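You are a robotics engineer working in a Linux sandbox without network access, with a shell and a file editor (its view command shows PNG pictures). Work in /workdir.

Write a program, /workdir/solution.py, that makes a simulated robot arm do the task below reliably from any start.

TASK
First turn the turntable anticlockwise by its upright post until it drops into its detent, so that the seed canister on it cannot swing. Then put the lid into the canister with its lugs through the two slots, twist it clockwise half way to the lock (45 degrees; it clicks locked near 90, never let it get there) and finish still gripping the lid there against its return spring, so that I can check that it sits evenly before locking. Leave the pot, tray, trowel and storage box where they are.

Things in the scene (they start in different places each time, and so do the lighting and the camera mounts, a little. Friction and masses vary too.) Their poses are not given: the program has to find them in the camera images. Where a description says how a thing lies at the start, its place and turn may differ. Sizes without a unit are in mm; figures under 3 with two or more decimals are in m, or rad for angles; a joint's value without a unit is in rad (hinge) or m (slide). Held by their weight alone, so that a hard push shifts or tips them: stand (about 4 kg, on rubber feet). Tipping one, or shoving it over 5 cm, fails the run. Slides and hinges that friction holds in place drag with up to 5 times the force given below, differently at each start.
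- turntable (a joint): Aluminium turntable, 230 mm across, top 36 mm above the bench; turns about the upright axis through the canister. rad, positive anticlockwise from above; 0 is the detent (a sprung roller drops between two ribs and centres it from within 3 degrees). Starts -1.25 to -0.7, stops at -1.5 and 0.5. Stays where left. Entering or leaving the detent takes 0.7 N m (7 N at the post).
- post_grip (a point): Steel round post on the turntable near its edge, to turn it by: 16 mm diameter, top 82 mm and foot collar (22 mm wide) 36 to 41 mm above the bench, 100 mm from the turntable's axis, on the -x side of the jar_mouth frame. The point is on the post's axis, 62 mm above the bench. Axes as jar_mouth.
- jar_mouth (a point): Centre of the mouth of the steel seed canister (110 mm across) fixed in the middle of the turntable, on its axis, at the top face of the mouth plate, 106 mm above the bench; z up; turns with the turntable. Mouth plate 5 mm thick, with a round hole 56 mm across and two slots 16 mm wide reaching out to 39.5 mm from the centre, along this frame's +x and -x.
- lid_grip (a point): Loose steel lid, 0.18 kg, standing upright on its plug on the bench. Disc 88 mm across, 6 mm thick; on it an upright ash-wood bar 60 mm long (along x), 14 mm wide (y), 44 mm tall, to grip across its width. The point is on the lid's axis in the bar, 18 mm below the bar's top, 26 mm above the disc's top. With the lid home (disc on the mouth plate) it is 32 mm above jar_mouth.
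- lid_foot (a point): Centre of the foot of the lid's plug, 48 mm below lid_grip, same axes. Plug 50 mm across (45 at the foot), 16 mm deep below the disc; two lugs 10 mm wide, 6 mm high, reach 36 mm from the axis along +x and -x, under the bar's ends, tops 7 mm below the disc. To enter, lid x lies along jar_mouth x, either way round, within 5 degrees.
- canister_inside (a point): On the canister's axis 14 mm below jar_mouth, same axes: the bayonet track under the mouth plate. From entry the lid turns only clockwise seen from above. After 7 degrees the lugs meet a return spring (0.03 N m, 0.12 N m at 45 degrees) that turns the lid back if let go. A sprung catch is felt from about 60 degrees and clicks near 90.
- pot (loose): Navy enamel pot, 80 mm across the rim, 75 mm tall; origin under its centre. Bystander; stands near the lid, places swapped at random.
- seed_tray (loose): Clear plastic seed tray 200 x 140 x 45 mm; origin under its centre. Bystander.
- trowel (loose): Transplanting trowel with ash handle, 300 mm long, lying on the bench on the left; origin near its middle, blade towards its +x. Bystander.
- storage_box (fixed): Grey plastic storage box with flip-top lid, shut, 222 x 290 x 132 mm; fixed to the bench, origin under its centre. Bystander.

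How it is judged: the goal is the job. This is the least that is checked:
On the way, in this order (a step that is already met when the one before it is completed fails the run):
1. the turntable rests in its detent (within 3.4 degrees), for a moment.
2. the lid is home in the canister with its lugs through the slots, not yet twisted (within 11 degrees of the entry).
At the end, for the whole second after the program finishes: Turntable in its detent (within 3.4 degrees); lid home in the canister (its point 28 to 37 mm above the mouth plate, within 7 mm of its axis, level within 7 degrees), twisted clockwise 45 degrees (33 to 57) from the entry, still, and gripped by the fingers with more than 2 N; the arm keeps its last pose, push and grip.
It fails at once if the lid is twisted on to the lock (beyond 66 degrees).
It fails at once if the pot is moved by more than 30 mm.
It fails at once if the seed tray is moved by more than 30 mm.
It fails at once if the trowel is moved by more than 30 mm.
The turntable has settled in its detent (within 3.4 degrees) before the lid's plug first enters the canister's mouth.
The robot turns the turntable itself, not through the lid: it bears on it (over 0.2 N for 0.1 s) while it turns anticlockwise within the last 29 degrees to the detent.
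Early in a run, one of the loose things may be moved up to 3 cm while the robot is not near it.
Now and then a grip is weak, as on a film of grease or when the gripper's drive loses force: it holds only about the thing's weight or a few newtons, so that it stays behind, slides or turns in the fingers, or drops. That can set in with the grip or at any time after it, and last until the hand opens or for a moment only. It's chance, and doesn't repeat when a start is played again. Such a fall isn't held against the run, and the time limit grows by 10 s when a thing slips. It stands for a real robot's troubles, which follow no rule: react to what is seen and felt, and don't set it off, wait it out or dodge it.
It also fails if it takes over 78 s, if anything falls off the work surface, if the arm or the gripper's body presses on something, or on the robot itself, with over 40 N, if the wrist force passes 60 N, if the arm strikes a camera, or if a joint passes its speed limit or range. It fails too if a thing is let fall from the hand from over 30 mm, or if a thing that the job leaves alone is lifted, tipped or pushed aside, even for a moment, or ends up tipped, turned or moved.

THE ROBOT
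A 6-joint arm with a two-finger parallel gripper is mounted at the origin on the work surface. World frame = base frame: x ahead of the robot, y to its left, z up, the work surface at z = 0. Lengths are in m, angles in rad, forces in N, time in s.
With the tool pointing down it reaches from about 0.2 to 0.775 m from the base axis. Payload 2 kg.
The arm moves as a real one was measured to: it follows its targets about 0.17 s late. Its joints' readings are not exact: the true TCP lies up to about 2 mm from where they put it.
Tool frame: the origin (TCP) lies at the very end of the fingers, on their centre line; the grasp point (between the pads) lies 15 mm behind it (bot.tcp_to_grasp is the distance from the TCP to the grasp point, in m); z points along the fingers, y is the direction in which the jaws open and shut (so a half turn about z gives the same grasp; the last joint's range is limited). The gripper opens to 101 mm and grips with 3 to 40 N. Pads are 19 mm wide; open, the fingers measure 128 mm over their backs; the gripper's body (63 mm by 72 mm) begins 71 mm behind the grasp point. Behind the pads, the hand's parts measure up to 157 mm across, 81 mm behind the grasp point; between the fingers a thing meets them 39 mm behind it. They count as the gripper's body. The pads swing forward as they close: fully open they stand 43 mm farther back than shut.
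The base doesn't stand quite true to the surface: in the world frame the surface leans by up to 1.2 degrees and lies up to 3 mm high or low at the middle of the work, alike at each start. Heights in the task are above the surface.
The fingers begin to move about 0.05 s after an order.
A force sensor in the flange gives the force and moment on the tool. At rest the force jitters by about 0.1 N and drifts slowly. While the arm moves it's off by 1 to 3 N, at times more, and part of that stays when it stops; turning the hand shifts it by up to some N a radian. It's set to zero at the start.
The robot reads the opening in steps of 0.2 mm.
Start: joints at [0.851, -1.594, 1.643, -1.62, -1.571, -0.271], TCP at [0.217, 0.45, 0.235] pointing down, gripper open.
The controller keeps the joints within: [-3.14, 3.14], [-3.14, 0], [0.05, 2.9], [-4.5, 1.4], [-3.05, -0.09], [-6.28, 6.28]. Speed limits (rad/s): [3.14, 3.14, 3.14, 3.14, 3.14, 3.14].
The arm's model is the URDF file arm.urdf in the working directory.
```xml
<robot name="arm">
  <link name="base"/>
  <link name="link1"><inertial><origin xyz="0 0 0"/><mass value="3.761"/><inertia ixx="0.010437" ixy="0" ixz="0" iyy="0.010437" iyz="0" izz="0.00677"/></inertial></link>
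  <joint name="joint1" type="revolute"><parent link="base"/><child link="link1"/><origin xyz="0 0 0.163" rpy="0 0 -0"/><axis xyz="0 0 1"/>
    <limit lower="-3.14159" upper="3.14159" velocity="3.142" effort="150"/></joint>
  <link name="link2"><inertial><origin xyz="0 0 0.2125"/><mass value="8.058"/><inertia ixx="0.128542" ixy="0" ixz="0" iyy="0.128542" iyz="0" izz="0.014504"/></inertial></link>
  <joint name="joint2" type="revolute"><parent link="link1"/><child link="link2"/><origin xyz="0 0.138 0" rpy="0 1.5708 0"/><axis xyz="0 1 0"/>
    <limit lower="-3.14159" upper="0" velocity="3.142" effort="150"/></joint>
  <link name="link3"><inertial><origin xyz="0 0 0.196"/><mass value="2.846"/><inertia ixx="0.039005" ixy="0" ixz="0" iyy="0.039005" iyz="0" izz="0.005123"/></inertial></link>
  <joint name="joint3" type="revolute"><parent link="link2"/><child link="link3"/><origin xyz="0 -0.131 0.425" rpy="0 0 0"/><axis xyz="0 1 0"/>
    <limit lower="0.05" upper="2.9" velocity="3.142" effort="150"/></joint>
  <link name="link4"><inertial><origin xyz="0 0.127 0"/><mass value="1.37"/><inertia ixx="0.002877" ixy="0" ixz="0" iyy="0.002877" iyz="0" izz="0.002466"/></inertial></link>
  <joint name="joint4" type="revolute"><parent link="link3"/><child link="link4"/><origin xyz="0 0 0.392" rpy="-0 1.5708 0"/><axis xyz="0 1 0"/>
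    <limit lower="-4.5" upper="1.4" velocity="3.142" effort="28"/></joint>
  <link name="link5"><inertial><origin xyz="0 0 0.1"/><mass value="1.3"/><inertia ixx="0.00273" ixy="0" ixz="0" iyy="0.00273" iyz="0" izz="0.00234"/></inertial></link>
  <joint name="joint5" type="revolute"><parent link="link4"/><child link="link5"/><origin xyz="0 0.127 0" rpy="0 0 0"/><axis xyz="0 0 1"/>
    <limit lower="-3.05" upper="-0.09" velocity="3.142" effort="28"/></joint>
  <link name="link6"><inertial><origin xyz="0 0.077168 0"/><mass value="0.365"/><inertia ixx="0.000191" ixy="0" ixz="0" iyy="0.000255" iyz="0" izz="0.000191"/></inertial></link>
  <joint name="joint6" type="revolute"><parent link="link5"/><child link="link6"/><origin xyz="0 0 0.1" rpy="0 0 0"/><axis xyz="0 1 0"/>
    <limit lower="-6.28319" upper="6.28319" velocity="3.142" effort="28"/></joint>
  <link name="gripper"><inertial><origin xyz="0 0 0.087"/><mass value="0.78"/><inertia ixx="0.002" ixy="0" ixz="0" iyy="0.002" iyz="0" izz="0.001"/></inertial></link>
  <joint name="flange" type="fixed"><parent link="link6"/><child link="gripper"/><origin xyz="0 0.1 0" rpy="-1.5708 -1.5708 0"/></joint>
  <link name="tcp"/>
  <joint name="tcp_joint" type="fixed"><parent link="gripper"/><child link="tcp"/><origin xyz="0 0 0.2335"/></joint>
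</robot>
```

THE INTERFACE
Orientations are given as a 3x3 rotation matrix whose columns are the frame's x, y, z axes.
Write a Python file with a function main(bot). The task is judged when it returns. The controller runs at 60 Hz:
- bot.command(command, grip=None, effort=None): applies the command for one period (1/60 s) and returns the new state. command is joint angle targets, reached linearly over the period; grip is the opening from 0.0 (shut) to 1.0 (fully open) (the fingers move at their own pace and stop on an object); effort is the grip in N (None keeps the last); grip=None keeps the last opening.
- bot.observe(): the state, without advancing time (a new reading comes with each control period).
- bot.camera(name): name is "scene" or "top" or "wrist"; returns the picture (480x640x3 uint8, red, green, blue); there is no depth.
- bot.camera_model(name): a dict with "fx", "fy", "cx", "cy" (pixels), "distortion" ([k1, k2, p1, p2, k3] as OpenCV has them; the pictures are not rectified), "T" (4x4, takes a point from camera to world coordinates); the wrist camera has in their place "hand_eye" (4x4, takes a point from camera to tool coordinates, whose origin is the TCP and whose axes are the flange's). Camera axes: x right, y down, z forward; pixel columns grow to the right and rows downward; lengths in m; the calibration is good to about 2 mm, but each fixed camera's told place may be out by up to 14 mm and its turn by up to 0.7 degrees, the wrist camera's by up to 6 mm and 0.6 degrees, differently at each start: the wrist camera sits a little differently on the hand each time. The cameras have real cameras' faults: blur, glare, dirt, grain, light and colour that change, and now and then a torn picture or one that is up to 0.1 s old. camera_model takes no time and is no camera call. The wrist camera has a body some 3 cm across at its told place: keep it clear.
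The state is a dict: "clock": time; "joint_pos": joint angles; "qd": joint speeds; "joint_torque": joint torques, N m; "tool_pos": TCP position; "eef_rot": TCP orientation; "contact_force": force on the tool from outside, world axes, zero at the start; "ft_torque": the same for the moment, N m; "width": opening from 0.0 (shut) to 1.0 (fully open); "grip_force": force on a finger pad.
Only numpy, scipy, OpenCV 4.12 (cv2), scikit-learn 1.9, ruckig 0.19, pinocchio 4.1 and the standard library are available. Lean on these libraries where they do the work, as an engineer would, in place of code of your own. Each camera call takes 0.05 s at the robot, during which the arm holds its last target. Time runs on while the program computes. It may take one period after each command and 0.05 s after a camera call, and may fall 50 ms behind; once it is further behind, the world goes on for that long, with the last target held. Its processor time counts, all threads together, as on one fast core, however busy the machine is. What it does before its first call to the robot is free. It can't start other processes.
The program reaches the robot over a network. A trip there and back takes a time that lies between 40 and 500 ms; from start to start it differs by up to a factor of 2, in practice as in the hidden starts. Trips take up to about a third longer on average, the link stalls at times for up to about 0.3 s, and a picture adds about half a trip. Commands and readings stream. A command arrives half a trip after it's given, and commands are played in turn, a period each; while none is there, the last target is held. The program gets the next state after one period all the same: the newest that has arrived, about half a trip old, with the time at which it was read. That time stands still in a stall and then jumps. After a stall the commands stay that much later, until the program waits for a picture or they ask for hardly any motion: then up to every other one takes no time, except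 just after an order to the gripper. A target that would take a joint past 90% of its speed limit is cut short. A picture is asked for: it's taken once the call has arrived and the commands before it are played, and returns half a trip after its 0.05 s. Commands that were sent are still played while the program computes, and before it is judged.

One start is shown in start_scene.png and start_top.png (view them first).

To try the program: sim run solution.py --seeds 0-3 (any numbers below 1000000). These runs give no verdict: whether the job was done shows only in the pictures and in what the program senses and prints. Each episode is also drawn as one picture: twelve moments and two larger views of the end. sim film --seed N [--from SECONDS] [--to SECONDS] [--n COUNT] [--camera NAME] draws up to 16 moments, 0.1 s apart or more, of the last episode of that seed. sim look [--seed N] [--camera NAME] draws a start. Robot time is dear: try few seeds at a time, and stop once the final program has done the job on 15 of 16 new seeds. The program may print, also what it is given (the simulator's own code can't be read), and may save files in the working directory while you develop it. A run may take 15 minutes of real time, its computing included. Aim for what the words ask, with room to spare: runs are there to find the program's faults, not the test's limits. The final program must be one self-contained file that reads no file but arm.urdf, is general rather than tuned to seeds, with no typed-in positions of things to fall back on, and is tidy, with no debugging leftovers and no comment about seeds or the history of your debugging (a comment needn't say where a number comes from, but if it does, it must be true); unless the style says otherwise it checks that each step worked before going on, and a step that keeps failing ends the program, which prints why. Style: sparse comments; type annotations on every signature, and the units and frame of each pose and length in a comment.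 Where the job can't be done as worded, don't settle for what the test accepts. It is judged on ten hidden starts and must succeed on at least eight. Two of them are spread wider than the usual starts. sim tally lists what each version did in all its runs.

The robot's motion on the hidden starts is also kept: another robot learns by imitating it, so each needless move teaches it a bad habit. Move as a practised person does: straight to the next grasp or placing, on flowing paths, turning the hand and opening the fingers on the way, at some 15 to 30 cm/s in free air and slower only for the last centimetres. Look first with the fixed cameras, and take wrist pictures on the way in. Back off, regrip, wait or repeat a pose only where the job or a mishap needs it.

View /workdir/start_scene.png

View /workdir/start_top.png

```bash
cd /workdir; ls -la; sim --help; sim run --help; sim look --help; sim film --help; nproc; python3 -c "import cv2,matplotlib"
```

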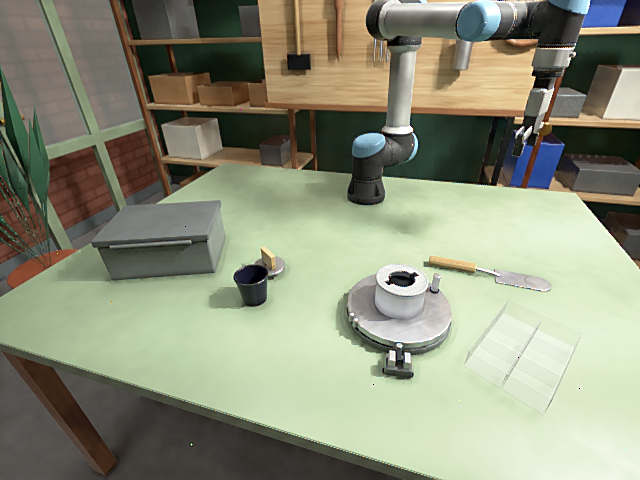

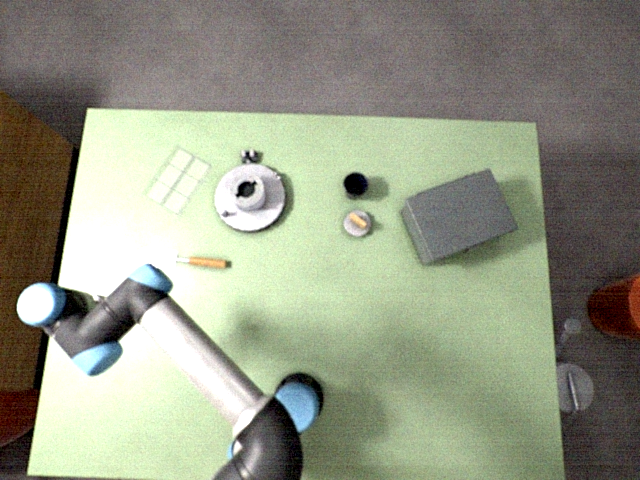

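```text
total 916
drwxr-xr-x  3 agent agent   4096 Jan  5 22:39 .
drwxr-xr-x 23 root  root    4096 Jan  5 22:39 ..
-rw-r--r--  1 agent agent   2854 Jan  1  1970 arm.urdf
drwxr-xr-x  2 agent agent   4096 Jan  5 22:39 pics
-rw-r--r--  1 agent agent 378500 Jan  1  1970 start_scene.png
-rw-r--r--  1 agent agent 538792 Jan  1  1970 start_top.png
usage: sim [-h] {run,look,film,tally} ...

positional arguments:
  {run,look,film,tally}

options:
  -h, --help            show this help message and exit
usage: sim run [-h] [--seeds SEEDS] [--film] program

positional arguments:
  program

options:
  -h, --help     show this help message and exit
  --seeds SEEDS
  --film
usage: sim look [-h] [--seed SEED] [--camera CAMERA]

options:
  -h, --help       show this help message and exit
  --seed SEED
  --camera CAMERA
usage: sim film [-h] [--seed SEED] [--from START] [--to STOP] [--n N]
                [--camera CAMERA]

options:
  -h, --help       show this help message and exit
  --seed SEED
  --from START
  --to STOP
  --n N
  --camera CAMERA
4
Traceback (most recent call last):
  File "<string>", line 1, in <module>
    import cv2,matplotlib
ModuleNotFoundError: No module named 'matplotlib'
```

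```bash
cd /workdir; mkdir -p dev; cat > dev/probe0.py <<'E'
import numpy as np, pickle, time, os
def main(bot):
    d={}
    s=bot.observe(); print(s, bot.tcp_to_grasp)
    for n in ("scene","top","wrist"):
        d[n]=(bot.camera(n),bot.camera_model(n)); print(n,d[n][1],bot.observe()['clock'])
    for n in ("scene","top"):
        d[n+'2']=(bot.camera(n),bot.camera_model(n))
    d['s']=s
    k=0
    while os.path.exists(f'dev/p0_{k}.pkl'):k+=1
    pickle.dump(d,open(f'dev/p0_{k}.pkl','wb')); print('saved',k)
E
sim run dev/probe0.py --seeds 0; ls dev pics; sim look --seed 1; sim look --seed 1 --camera wrist; sim tally
```

```text
seed 0: ran (1.9 s)
  peaks (forces smoothed over 0.04 s; joint_speed as a share of its limit): {'wrist_N': 0.02, 'joint_speed': 0.0}
  printed:
    {'clock': 0.0, 'joint_pos': array([ 0.85068 , -1.593912,  1.643448, -1.620288, -1.5708  , -0.271368]), 'qd': array([ 6.06168295e-04, -4.37694833e-04, -1.68136775e-03, -4.50893710e-04,
           -1.79618513e-03, -7.96147511e-05]), 'joint_torque': array([ 3.91431164e-01, -2.17329131e+01, -2.24837541e+01, -2.41681613e+00,
            1.87508262e-02,  1.34814922e-02]), 'tool_pos': array([0.21692448, 0.4504621 , 0.23497486]), 'eef_rot': array([[ 4.33838128e-01,  9.00990831e-01, -2.64710306e-05],
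           [ 9.00990831e-01, -4.33838128e-01, -3.57441144e-05],
           [-4.36892618e-05, -8.34299621e-06, -9.99999999e-01]]), 'contact_force': array([0., 0., 0.]), 'ft_torque': array([-3.67536797e-05, -5.17136016e-04,  3.12820954e-04]), 'grip_force': 0.0, 'width': 0.9994642857142857} 0.015
    scene {'fx': 330.26666666666665, 'fy': 330.26666666666665, 'cx': 319.5, 'cy': 239.5, 'distortion': array([-0.0033,  0.0014,  0.    ,  0.    ,  0.    ]), 'T': array([[-0.30338924,  0.50124249, -0.81037704,  1.21205866],
           [ 0.95281267,  0.16864241, -0.25240396,  0.17536387],
           [ 0.01014835, -0.84871415, -0.52875448,  0.56576781],
           [ 0.        ,  0.        ,  0.        ,  1.        ]])} 0.0917
    top {'fx': 433.78, 'fy': 433.28, 'cx': 318.95, 'cy': 238.38, 'distortion': array([-0.05472,  0.0615 ,  0.0004 ,  0.00075, -0.02051]), 'T': array([[ 1.45637024e-02, -9.73311377e-01,  2.29025897e-01,
             1.82132526e-01],
           [-9.99890717e-01, -1.47583773e-02,  8.62847203e-04,
            -5.04271418e-02],
           [ 2.54023160e-03, -2.29013435e-01, -9.73419947e-01,
             1.40228316e+00],
           [ 0.00000000e+00,  0.00000000e+00,  0.00000000e+00,
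             1.00000000e+00]])} 0.2083
    wrist {'fx': 392.68, 'fy': 392.18, 'cx': 327.41, 'cy': 243.48, 'distortion': array([-5.493e-02,  6.111e-02, -2.000e-05,  1.050e-03, -2.057e-02]), 'hand_eye': array([[-2.59323550e-04, -9.05375641e-01, -4.24611447e-01,
             9.76424091e-02],
           [ 9.99998223e-01, -1.02773672e-03,  1.58065616e-03,
            -1.63220125e-02],
           [-1.86747636e-03, -4.24610283e-01,  9.05374298e-01,
            -1.72876643e-01],
           [ 0.00000000e+00,  0.00000000e+00,  0.00000000e+00,
             1.00000000e+00]])} 0.35
    saved 0
1 run
dev:
p0_0.pkl
probe0.py

pics:
picture: /workdir/pics/look_1.png
picture: /workdir/pics/look_2.png
version 1, dev/probe0.py: 1 runs, on seeds 0; peak wrist force 0 N, highest fall 0 mm, largest shift of a thing to be left alone 0 mm
The program as it stands hasn't run.
```

View /workdir/pics/look_1.png

View /workdir/pics/look_2.png

```bash
cd /workdir; ls -la . dev pics; cat > dev/v0.py <<'E'
import pickle,cv2,numpy as np
d=pickle.load(open('dev/p0_0.pkl','rb'))
a=cv2.resize(d['scene'][0][230:390,220:470],None,fx=5,fy=5,interpolation=cv2.INTER_CUBIC)
b=cv2.resize(d['top'][0][135:255,170:420],None,fx=5,fy=5,interpolation=cv2.INTER_CUBIC)
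cv2.imwrite('dev/v.png',np.vstack([a,b])[...,::-1])
E
python3 dev/v0.py
```

View /workdir/dev/v.png

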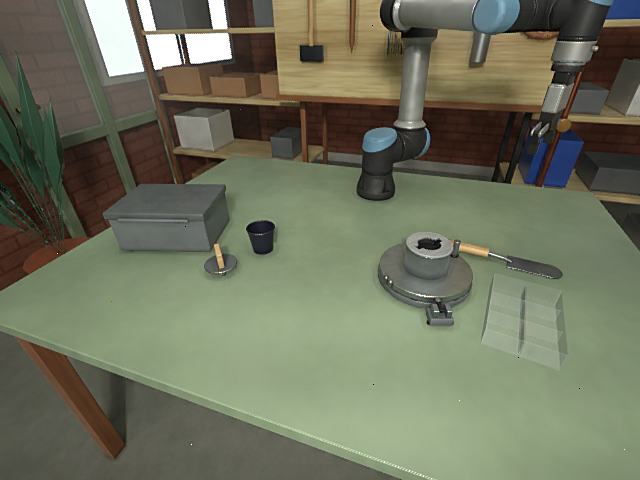

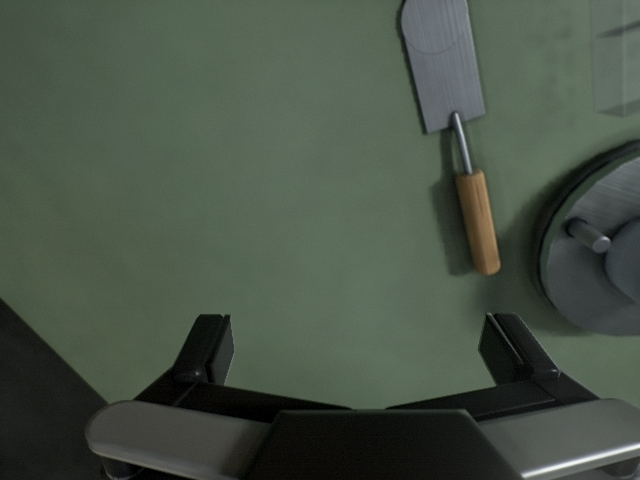

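```text
.:
total 920
drwxr-xr-x  4 agent agent   4096 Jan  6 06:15 .
drwxr-xr-x 23 root  root    4096 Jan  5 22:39 ..
-rw-r--r--  1 agent agent   2854 Jan  1  1970 arm.urdf
drwxr-xr-x  2 agent agent   4096 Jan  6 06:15 dev
drwxr-xr-x  2 agent agent   4096 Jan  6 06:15 pics
-rw-r--r--  1 agent agent 378500 Jan  1  1970 start_scene.png
-rw-r--r--  1 agent agent 538792 Jan  1  1970 start_top.png

dev:
total 4516
drwxr-xr-x 2 agent agent    4096 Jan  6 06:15 .
drwxr-xr-x 4 agent agent    4096 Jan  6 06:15 ..
-rw-r--r-- 1 agent agent 4610535 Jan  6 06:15 p0_0.pkl
-rw-r--r-- 1 agent agent     456 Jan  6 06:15 probe0.py

pics:
total 732
drwxr-xr-x 2 agent agent   4096 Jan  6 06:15 .
drwxr-xr-x 4 agent agent   4096 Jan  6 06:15 ..
-rw-r--r-- 1 agent agent 372395 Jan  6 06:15 look_1.png
-rw-r--r-- 1 agent agent 365322 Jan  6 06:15 look_2.png
```

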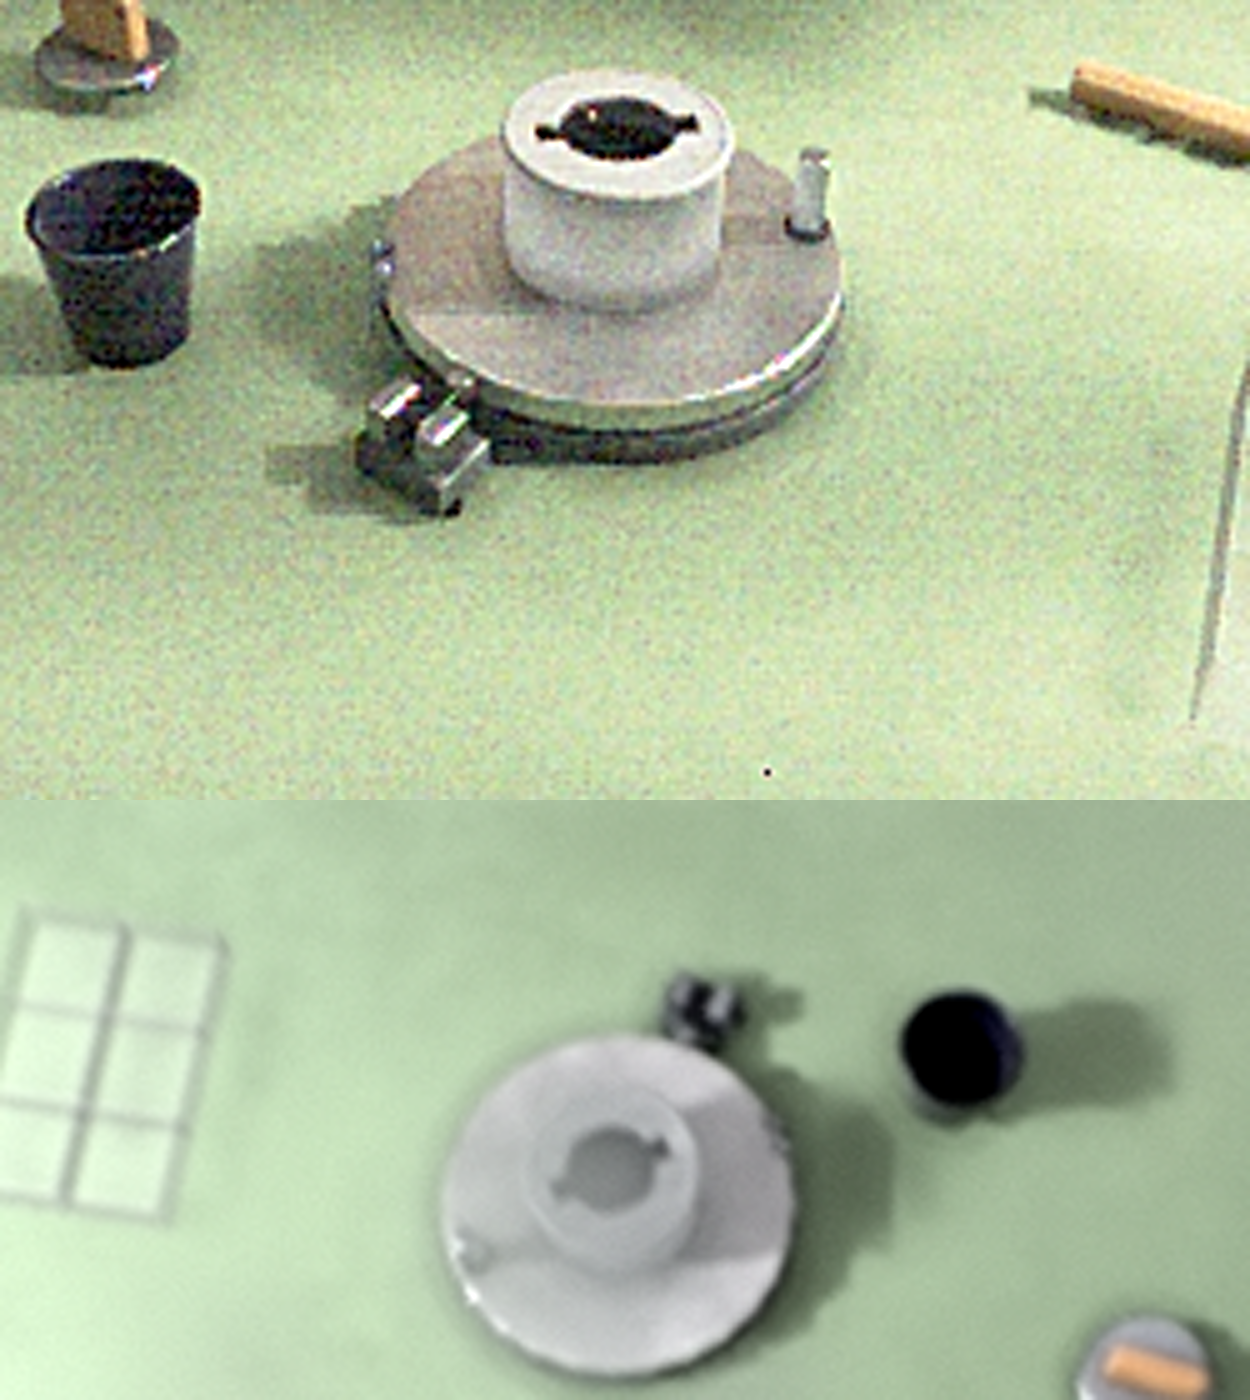

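```bash
cd /workdir; sed -i 's/; print(n,d\[n\]\[1\],bot.observe()\[.clock.\])//; s/; print(s, bot.tcp_to_grasp)//; s/print(.saved.,k)/print("saved",k,bot.observe()["clock"])/' dev/probe0.py; sed -i '/for n in ("scene","top"):/,+1d' dev/probe0.py; for s in 1 2 3 4 5 6 7 8; do sim run dev/probe0.py --seeds $s | grep saved; done
cat > dev/v1.py <<'E'
import pickle,cv2,numpy as np
np.set_printoptions(precision=4,suppress=True,linewidth=150)
D=[pickle.load(open(f'dev/p0_{k}.pkl','rb')) for k in range(9)]
for d in D: print(d['wrist'][1]['hand_eye'][:3,3],d['wrist'][1]['hand_eye'][:3,2],d['wrist'][1]['fx'],d['top'][1]['T'][:3,3],d['scene'][1]['T'][:3,3])
def grid(L,n=3): return np.vstack([np.hstack(L[i:i+n]) for i in range(0,len(L),n)])[...,::-1]
cv2.imwrite('dev/g_top.png',grid([cv2.resize(d['top'][0][80:340,120:520],None,fx=1.6,fy=1.6) for d in D]))
cv2.imwrite('dev/g_scene.png',grid([cv2.resize(d['scene'][0][160:420,140:540],None,fx=1.6,fy=1.6) for d in D]))
cv2.imwrite('dev/g_wrist.png',grid([d['wrist'][0] for d in D]))
E
python3 dev/v1.py
```

View /workdir/dev/g_top.png

View /workdir/dev/g_scene.png

View /workdir/dev/g_wrist.png

```text
    saved 1 0.3167
    saved 2 0.5
    saved 3 0.35
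    saved 4 0.325
    saved 5 0.6
    saved 6 0.375
    saved 7 0.4167
    saved 8 0.425
[ 0.0976 -0.0163 -0.1729] [-0.4246  0.0016  0.9054] 392.68 [ 0.1821 -0.0504  1.4023] [1.2121 0.1754 0.5658]
[ 0.0976 -0.0163 -0.1729] [-0.4246  0.0016  0.9054] 392.68 [ 0.1719 -0.0267  1.3777] [1.1998 0.1985 0.5584]
[ 0.0976 -0.0163 -0.1729] [-0.4246  0.0016  0.9054] 392.68 [ 0.1766 -0.0592  1.3879] [1.1822 0.2081 0.552 ]
[ 0.0976 -0.0163 -0.1729] [-0.4246  0.0016  0.9054] 392.68 [ 0.2042 -0.0622  1.4195] [1.2018 0.2097 0.5535]
[ 0.0976 -0.0163 -0.1729] [-0.4246  0.0016  0.9054] 392.68 [ 0.19   -0.0571  1.3982] [1.2244 0.1979 0.5549]
[ 0.0976 -0.0163 -0.1729] [-0.4246  0.0016  0.9054] 392.68 [ 0.1795 -0.0503  1.4081] [1.2281 0.2016 0.5593]
[ 0.0976 -0.0163 -0.1729] [-0.4246  0.0016  0.9054] 392.68 [ 0.1682 -0.0434  1.3804] [1.2159 0.2101 0.5697]
[ 0.0976 -0.0163 -0.1729] [-0.4246  0.0016  0.9054] 392.68 [ 0.1546 -0.0517  1.388 ] [1.1855 0.1884 0.5356]
[ 0.0976 -0.0163 -0.1729] [-0.4246  0.0016  0.9054] 392.68 [ 0.1753 -0.0397  1.4188] [1.2162 0.2192 0.5545]
```

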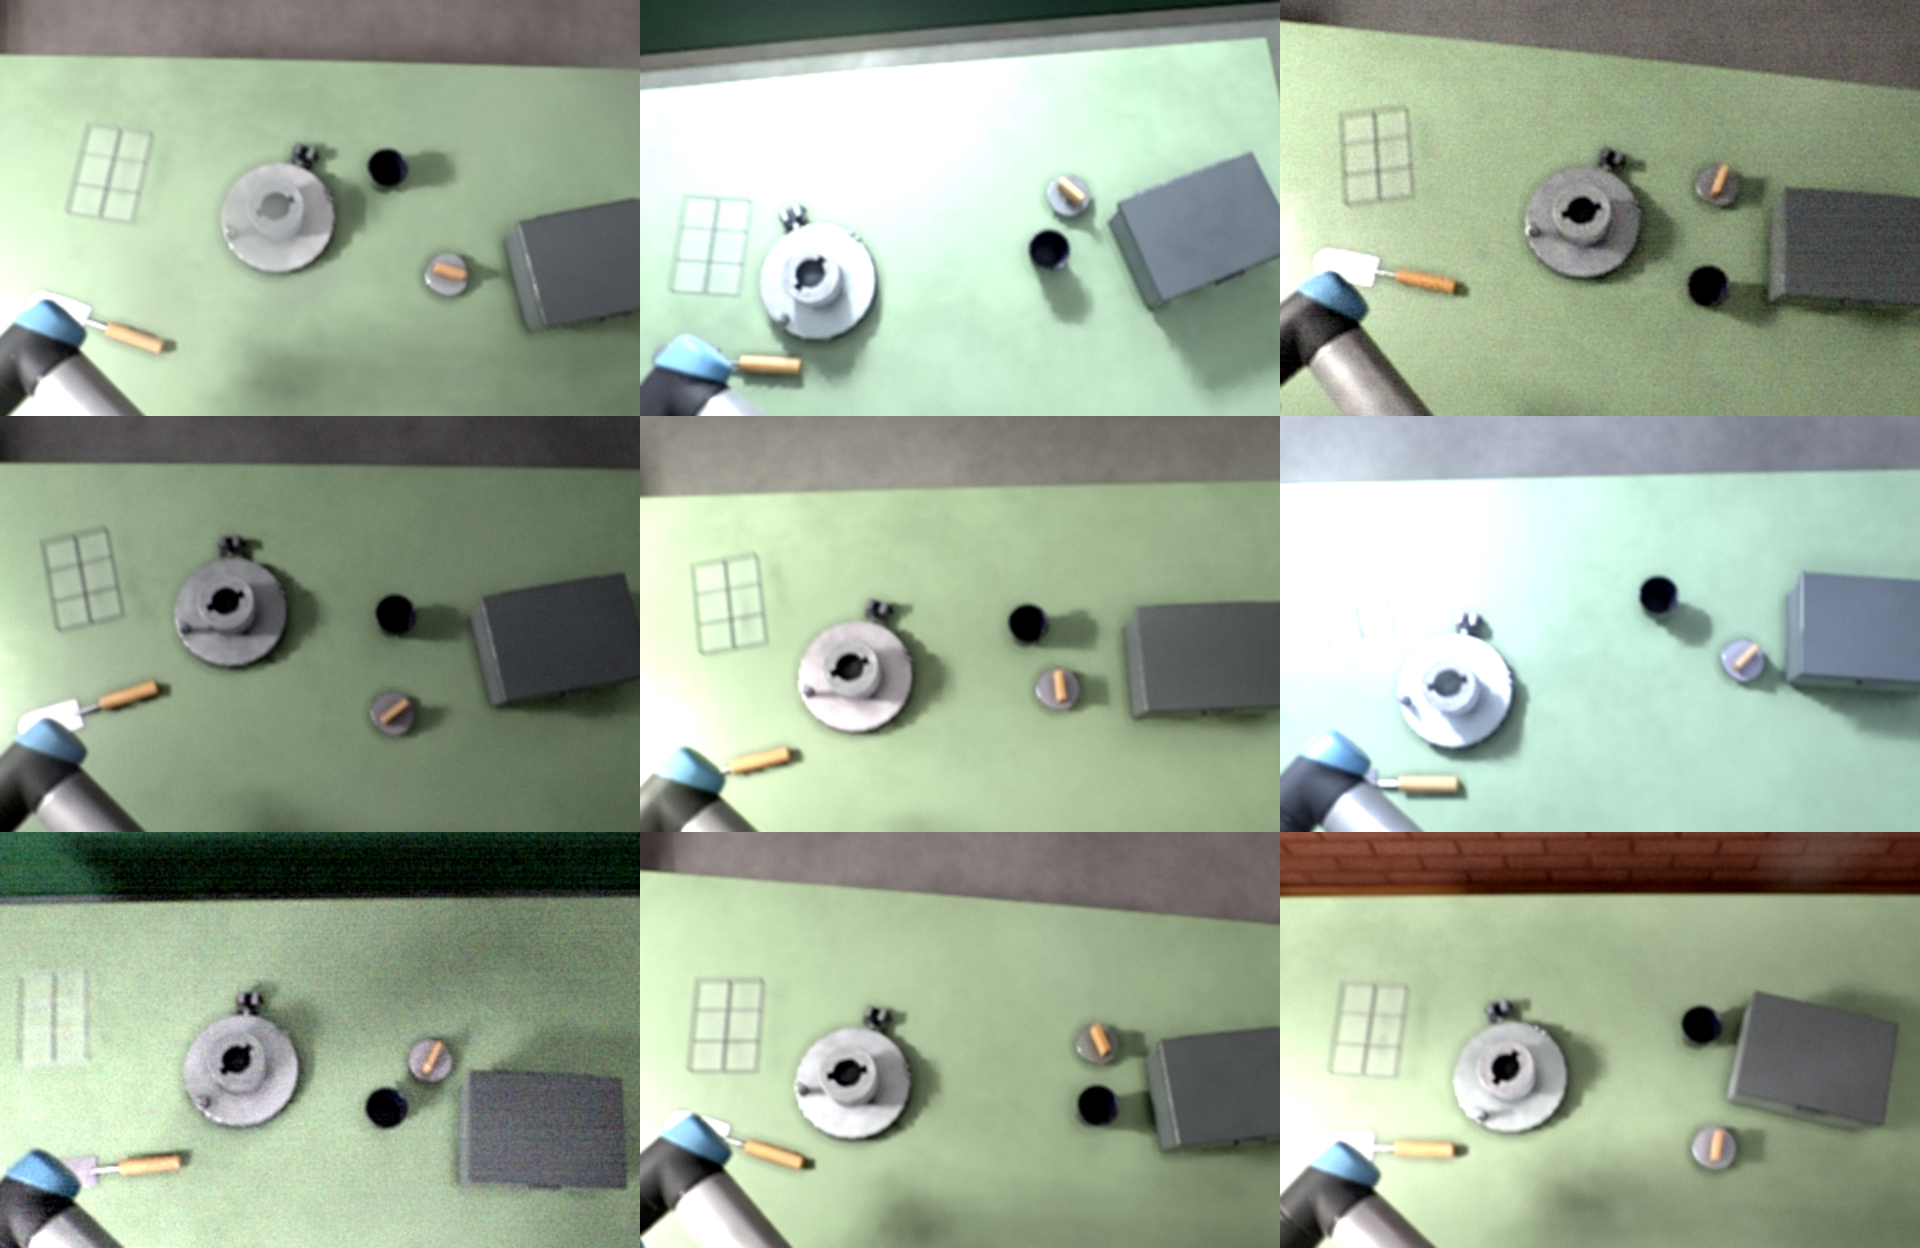

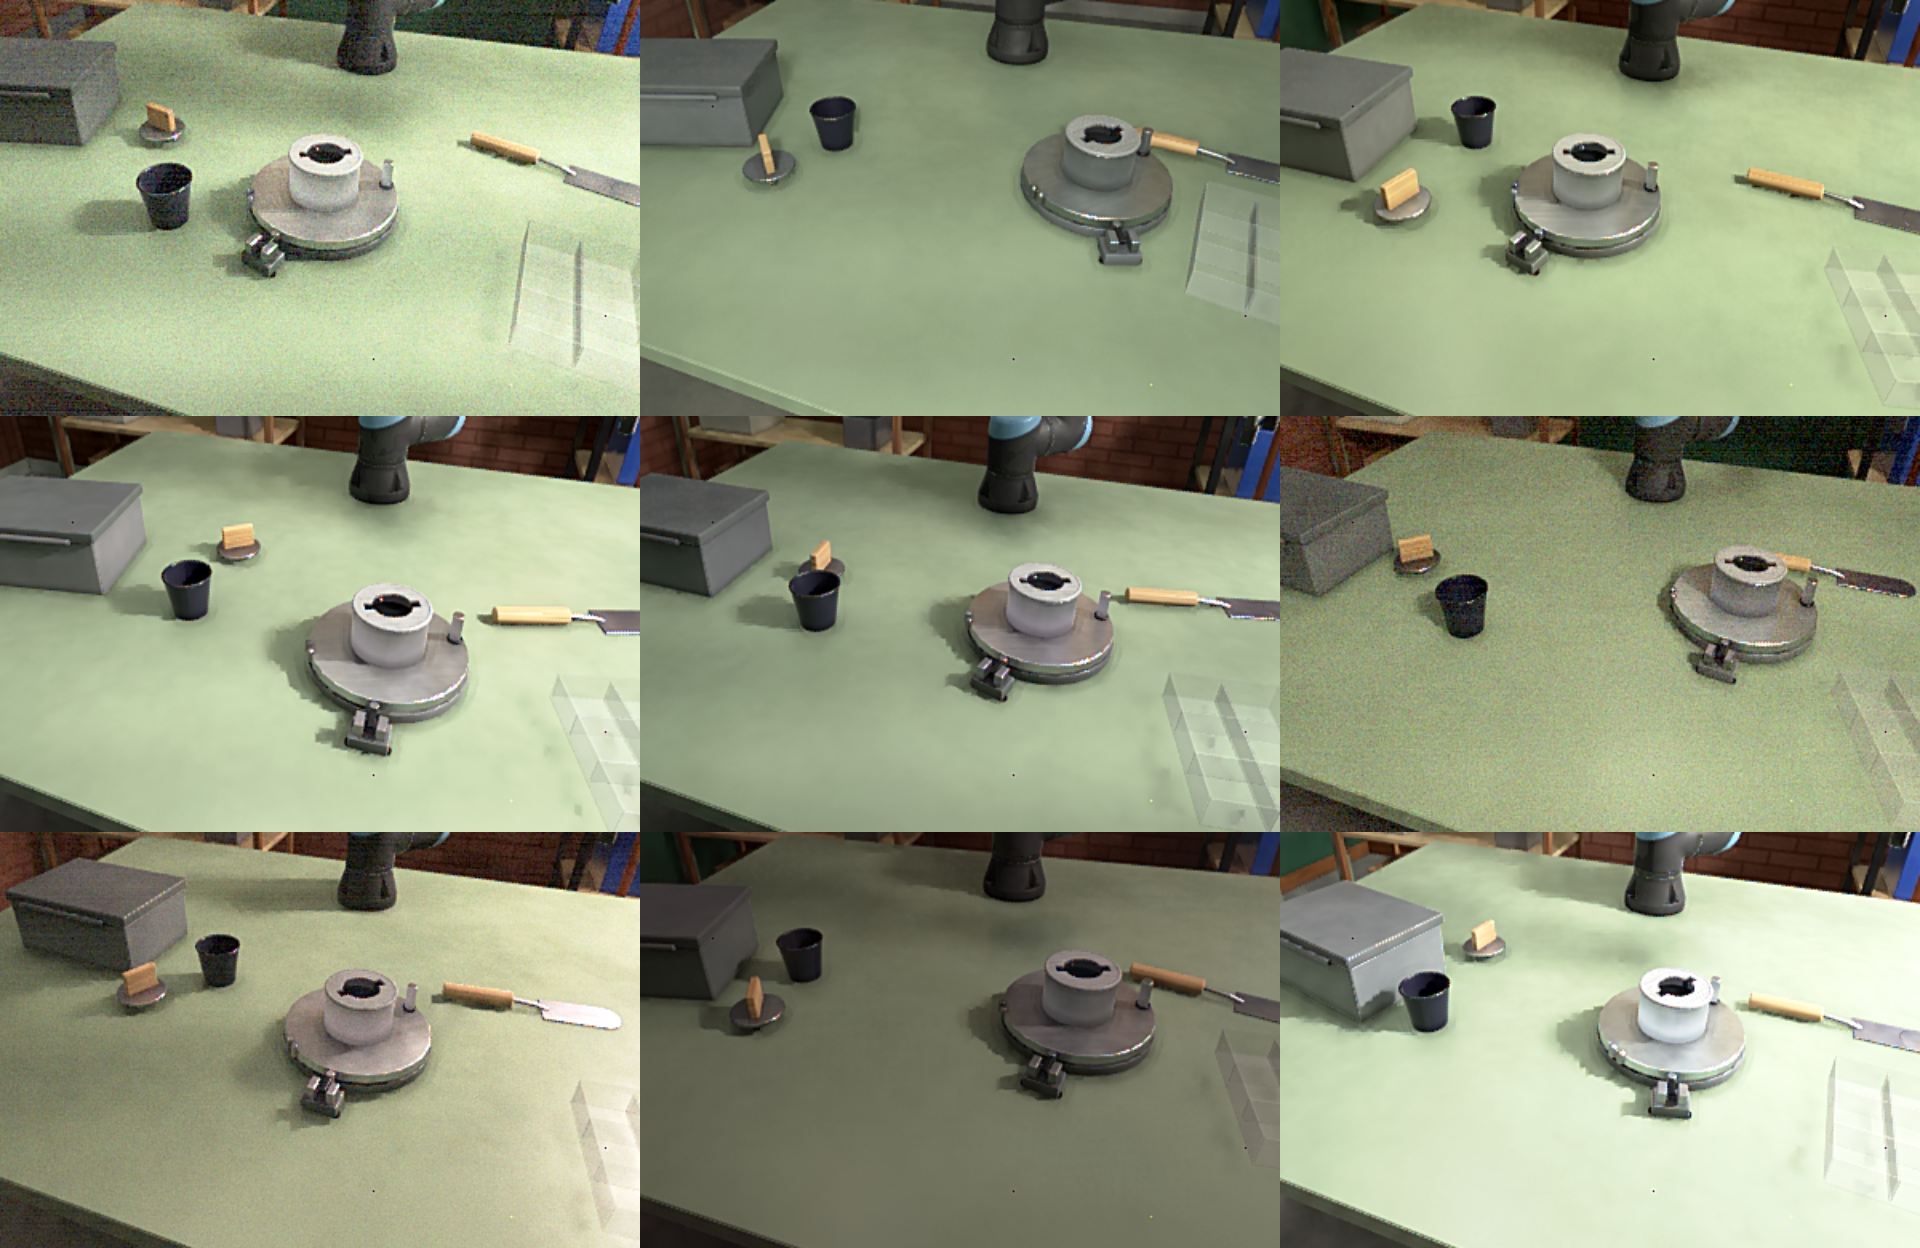

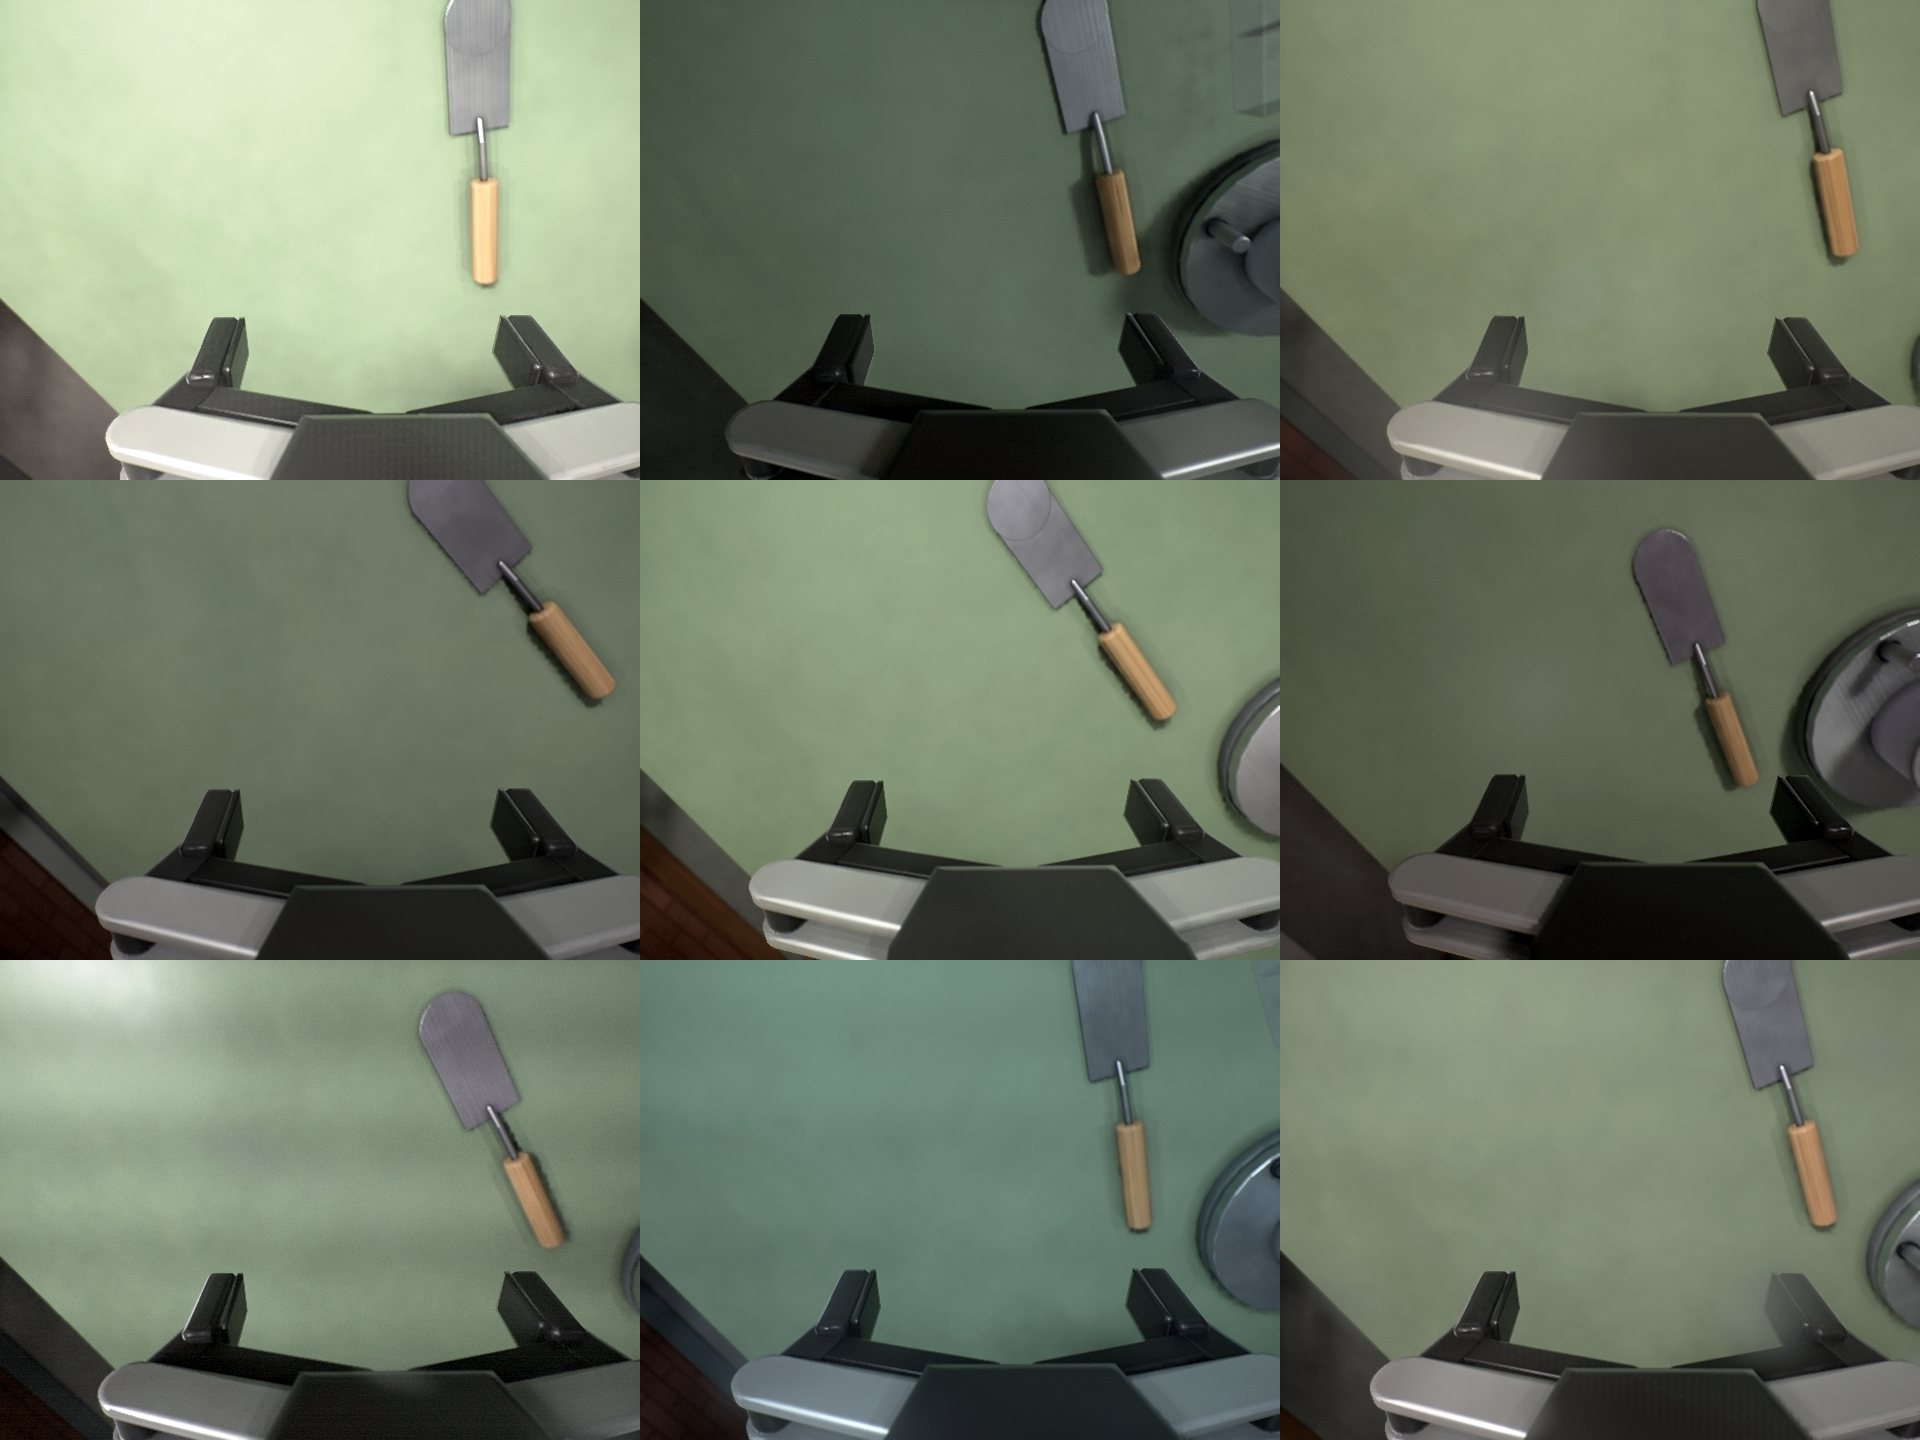

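```bash
cd /workdir; cat > dev/base.py <<'E'
from __future__ import annotations
import cv2, numpy as np, pinocchio as pin
from scipy.spatial.transform import Rotation
cv2.setNumThreads(1)
DT=1/60
def pose(p=(0,0,0),yaw=0.):
    T=np.eye(4);c,s=np.cos(yaw),np.sin(yaw);T[:2,:2]=[[c,-s],[s,c]];T[:3,3]=p;return T
def apply(T,P): return P@T[:3,:3].T+T[:3,3]
def wrap(a,period=2*np.pi): return (a+period/2)%period-period/2
DOWN=np.diag([1.,-1,-1,1])
class View:
    def __init__(s,img,m,T):
        s.raw=img;s.img=cv2.GaussianBlur(img.astype(np.float32),(0,0),0.8);s.m=m;s.T=T
    def project(s,P):
        c=(P-s.T[:3,3])@s.T[:3,:3];z=np.maximum(c[...,2],1e-3)
        x=np.clip(c[...,0]/z,-1.1,1.1);y=np.clip(c[...,1]/z,-.9,.9);k1,k2,p1,p2,k3=s.m['distortion']
        r=x*x+y*y;g=1+r*(k1+r*(k2+r*k3))
        return np.stack([s.m['fx']*(x*g+2*p1*x*y+p2*(r+2*x*x))+s.m['cx'],s.m['fy']*(y*g+p1*(r+2*y*y)+2*p2*x*y)+s.m['cy']],-1)
    def ray(s,px):
        K=np.array([[s.m['fx'],0,s.m['cx']],[0,s.m['fy'],s.m['cy']],[0,0,1]])
        u=cv2.undistortPoints(np.asarray(px,float).reshape(-1,1,2),K,s.m['distortion']).reshape(-1,2)
        return np.c_[u,np.ones(len(u))]@s.T[:3,:3].T
    def colours(s,P):
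        px=s.project(P).astype(np.float32)
        return cv2.remap(s.img,px,None,cv2.INTER_LINEAR,borderMode=cv2.BORDER_REPLICATE)
def grid(lo,hi,cell):
    x,y=np.meshgrid(np.arange(lo[0],hi[0],cell),np.arange(lo[1],hi[1],cell));return np.stack([x,y,0*x],-1)
UP=np.array([0,0,1.])
def ring_score(view,G,r,z):
    cell=G[0,1,0]-G[0,0,0]
    im=np.log(view.colours(G+z*UP)+20)
    gx=cv2.Sobel(im,-1,1,0);gy=cv2.Sobel(im,-1,0,1)
    xx,yy,xy=[np.einsum('ijk,ijk->ij',a,b) for a,b in((gx,gx),(gy,gy),(gx,gy))]
    n=xx+yy;n=n+4*np.median(n[::4,::4])+0.01
    k=int(r/cell)+3;u,v=np.meshgrid(*[np.arange(-k,k+1.)]*2)
    w=np.exp(-.5*(np.hypot(u,v)-r/cell)**2/.7**2);w/=w.sum();a=2*np.arctan2(v,u)
    return cv2.filter2D((xx-yy)/n,-1,w*np.cos(a))+cv2.filter2D(2*xy/n,-1,w*np.sin(a))
def woodness(c,bench):
    l=np.log(c+10)-np.log(bench+10)
    return np.clip(np.minimum((l[...,0]-l[...,1]-.12)/.15,(l[...,0]-l[...,2]-.1)/.15),0,1)
def peak(G,S): return G.reshape(-1,3)[np.argmax(S)]
def agree(G,maps):
    k=np.ones((15,15),np.uint8);tot=sum(cv2.dilate(m,k) for m in maps)+0.01*sum(maps)
    p=peak(G,tot);near=np.linalg.norm(G-p,axis=-1)<.05
    return [peak(G,m*near) for m in maps],[float((m*near).max()) for m in maps],float(tot[np.linalg.norm(G-p,axis=-1)>.09].max())
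def coarse(views):
    G=grid((.22,-.5),(.85,.5),.004)
    st=agree(G,[(ring_score(v,G,.115,.036)+ring_score(v,G,.055,.106)+ring_score(v,G,.028,.106))/3 for v in views])
    lm=[]
    for v in views:
        c=v.colours(G+.05*UP);b=np.median(c[::4,::4],axis=(0,1))
        w=np.minimum(cv2.blur(woodness(c,b),(7,7))*3,1)
        lm.append(w*ring_score(v,G,.044,.021))
    ld=agree(G,lm)
    a=np.radians(np.arange(-180,180.));out=[]
    for v,c in zip(views,st[0]):
        P=c+np.linspace(.135,.165,8)[:,None,None]*np.stack([np.cos(a),np.sin(a),0*a],-1)+.025*UP
        d=np.log(v.colours(P)[...,1]+10).mean(0)
        from scipy.ndimage import uniform_filter1d as uf
        i=uf(d,17,mode='wrap');o=uf(d,7,mode='wrap');out.append(np.minimum(np.roll(o,15),np.roll(o,-15))-i)
    return st,ld,[a[np.argmax(o)] for o in out+[sum(out)]]
class Arm:
    def __init__(s,bot):
        s.model=pin.buildModelFromUrdf('arm.urdf');s.data=s.model.createData();s.f=s.model.getFrameId('tcp')
        s.bot=bot;s.state=bot.observe();s.q=s.state['joint_pos'].copy();R=s.state['eef_rot']
        s.at=np.r_[s.state['tool_pos'],np.arctan2(R[1,0],R[0,0])];s.log=[]
    def step(s,at,grip=None,effort=None):
        T=pose(at[:3],at[3])@DOWN
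        for _ in range(3):
            J=pin.computeFrameJacobian(s.model,s.data,s.q,s.f,pin.LOCAL_WORLD_ALIGNED);M=pin.updateFramePlacement(s.model,s.data,s.f)
            e=np.r_[T[:3,3]-M.translation,pin.log3(T[:3,:3]@M.rotation.T)]
            s.q=s.q+np.linalg.solve(J.T@J+1e-6*np.eye(6),J.T@e)
        s.at=np.array(at);s.state=s.bot.command(s.q,grip,effort);s.log.append((s.at,s.state))
    def move(s,to,T=None,grip=None,effort=None):
        a=s.at.copy();d=np.array(to)-a
        T=T or max(np.linalg.norm(d[:3])/.2,abs(d[3])/1.2,.6)
        for u in np.linspace(0,1,int(T/DT)+1)[1:]: s.step(a+d*u**3*(10-15*u+6*u*u),grip,effort)
    def hold(s,T,grip=None,effort=None):
        for _ in range(int(T/DT)): s.step(s.at,grip,effort)
E
cat > dev/t1.py <<'E'
from base import *
import pickle,time
np.set_printoptions(precision=3,suppress=True,linewidth=170)
for k in range(9):
    d=pickle.load(open(f'dev/p0_{k}.pkl','rb'));t=time.time()
    V=[View(d[n][0],d[n][1],d[n][1]['T']) for n in('top','scene')]
    st,ld,a=coarse(V)
    print(k,np.array(st[0])[:,:2].ravel(),np.r_[st[1],st[2]],'|',np.array(ld[0])[:,:2].ravel(),np.r_[ld[1],ld[2]],np.degrees(a),round(time.time()-t,3))
E
python3 dev/t1.py
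```

```text
0 [0.58  0.036 0.56  0.032] [0.688 0.616 0.635] | [ 0.468 -0.308  0.46  -0.312] [0.8   0.394 0.336] [ -24. -172.  -25.] 0.075
1 [0.472 0.236 0.5   0.22 ] [0.635 0.685 0.617] | [ 0.608 -0.284  0.636 -0.292] [0.608 0.606 0.583] [ 19. 177.  17.] 0.065
2 [0.568 0.024 0.556 0.028] [0.709 0.706 0.539] | [ 0.684 -0.244  0.668 -0.232] [0.417 0.483 0.273] [-23. -14. -23.] 0.061
3 [0.6   0.124 0.608 0.136] [0.713 0.674 0.603] | [ 0.392 -0.208  0.44  -0.176] [0.654 0.558 0.23 ] [-3. -1. -3.] 0.06
4 [0.508 0.152 0.496 0.152] [0.759 0.699 0.617] | [ 0.472 -0.252  0.508 -0.264] [0.684 0.643 0.293] [ -23. -178.  -23.] 0.061
5 [0.464 0.232 0.46  0.232] [0.602 0.646 0.671] | [ 0.512 -0.356  0.524 -0.364] [0.666 0.454 0.301] [-16. 178. -15.] 0.06
6 [0.552 0.1   0.552 0.096] [0.648 0.592 0.55 ] | [ 0.572 -0.288  0.576 -0.288] [0.769 0.44  0.284] [ -11. -173.  -11.] 0.066
7 [0.496 0.184 0.484 0.196] [0.764 0.697 0.735] | [ 0.628 -0.288  0.616 -0.3  ] [0.597 0.53  0.389] [-16. 177. -16.] 0.064
8 [0.52  0.132 0.54  0.14 ] [0.705 0.622 0.645] | [ 0.372 -0.284  0.428 -0.248] [0.831 0.372 0.205] [   4. -174.    4.] 0.063
```

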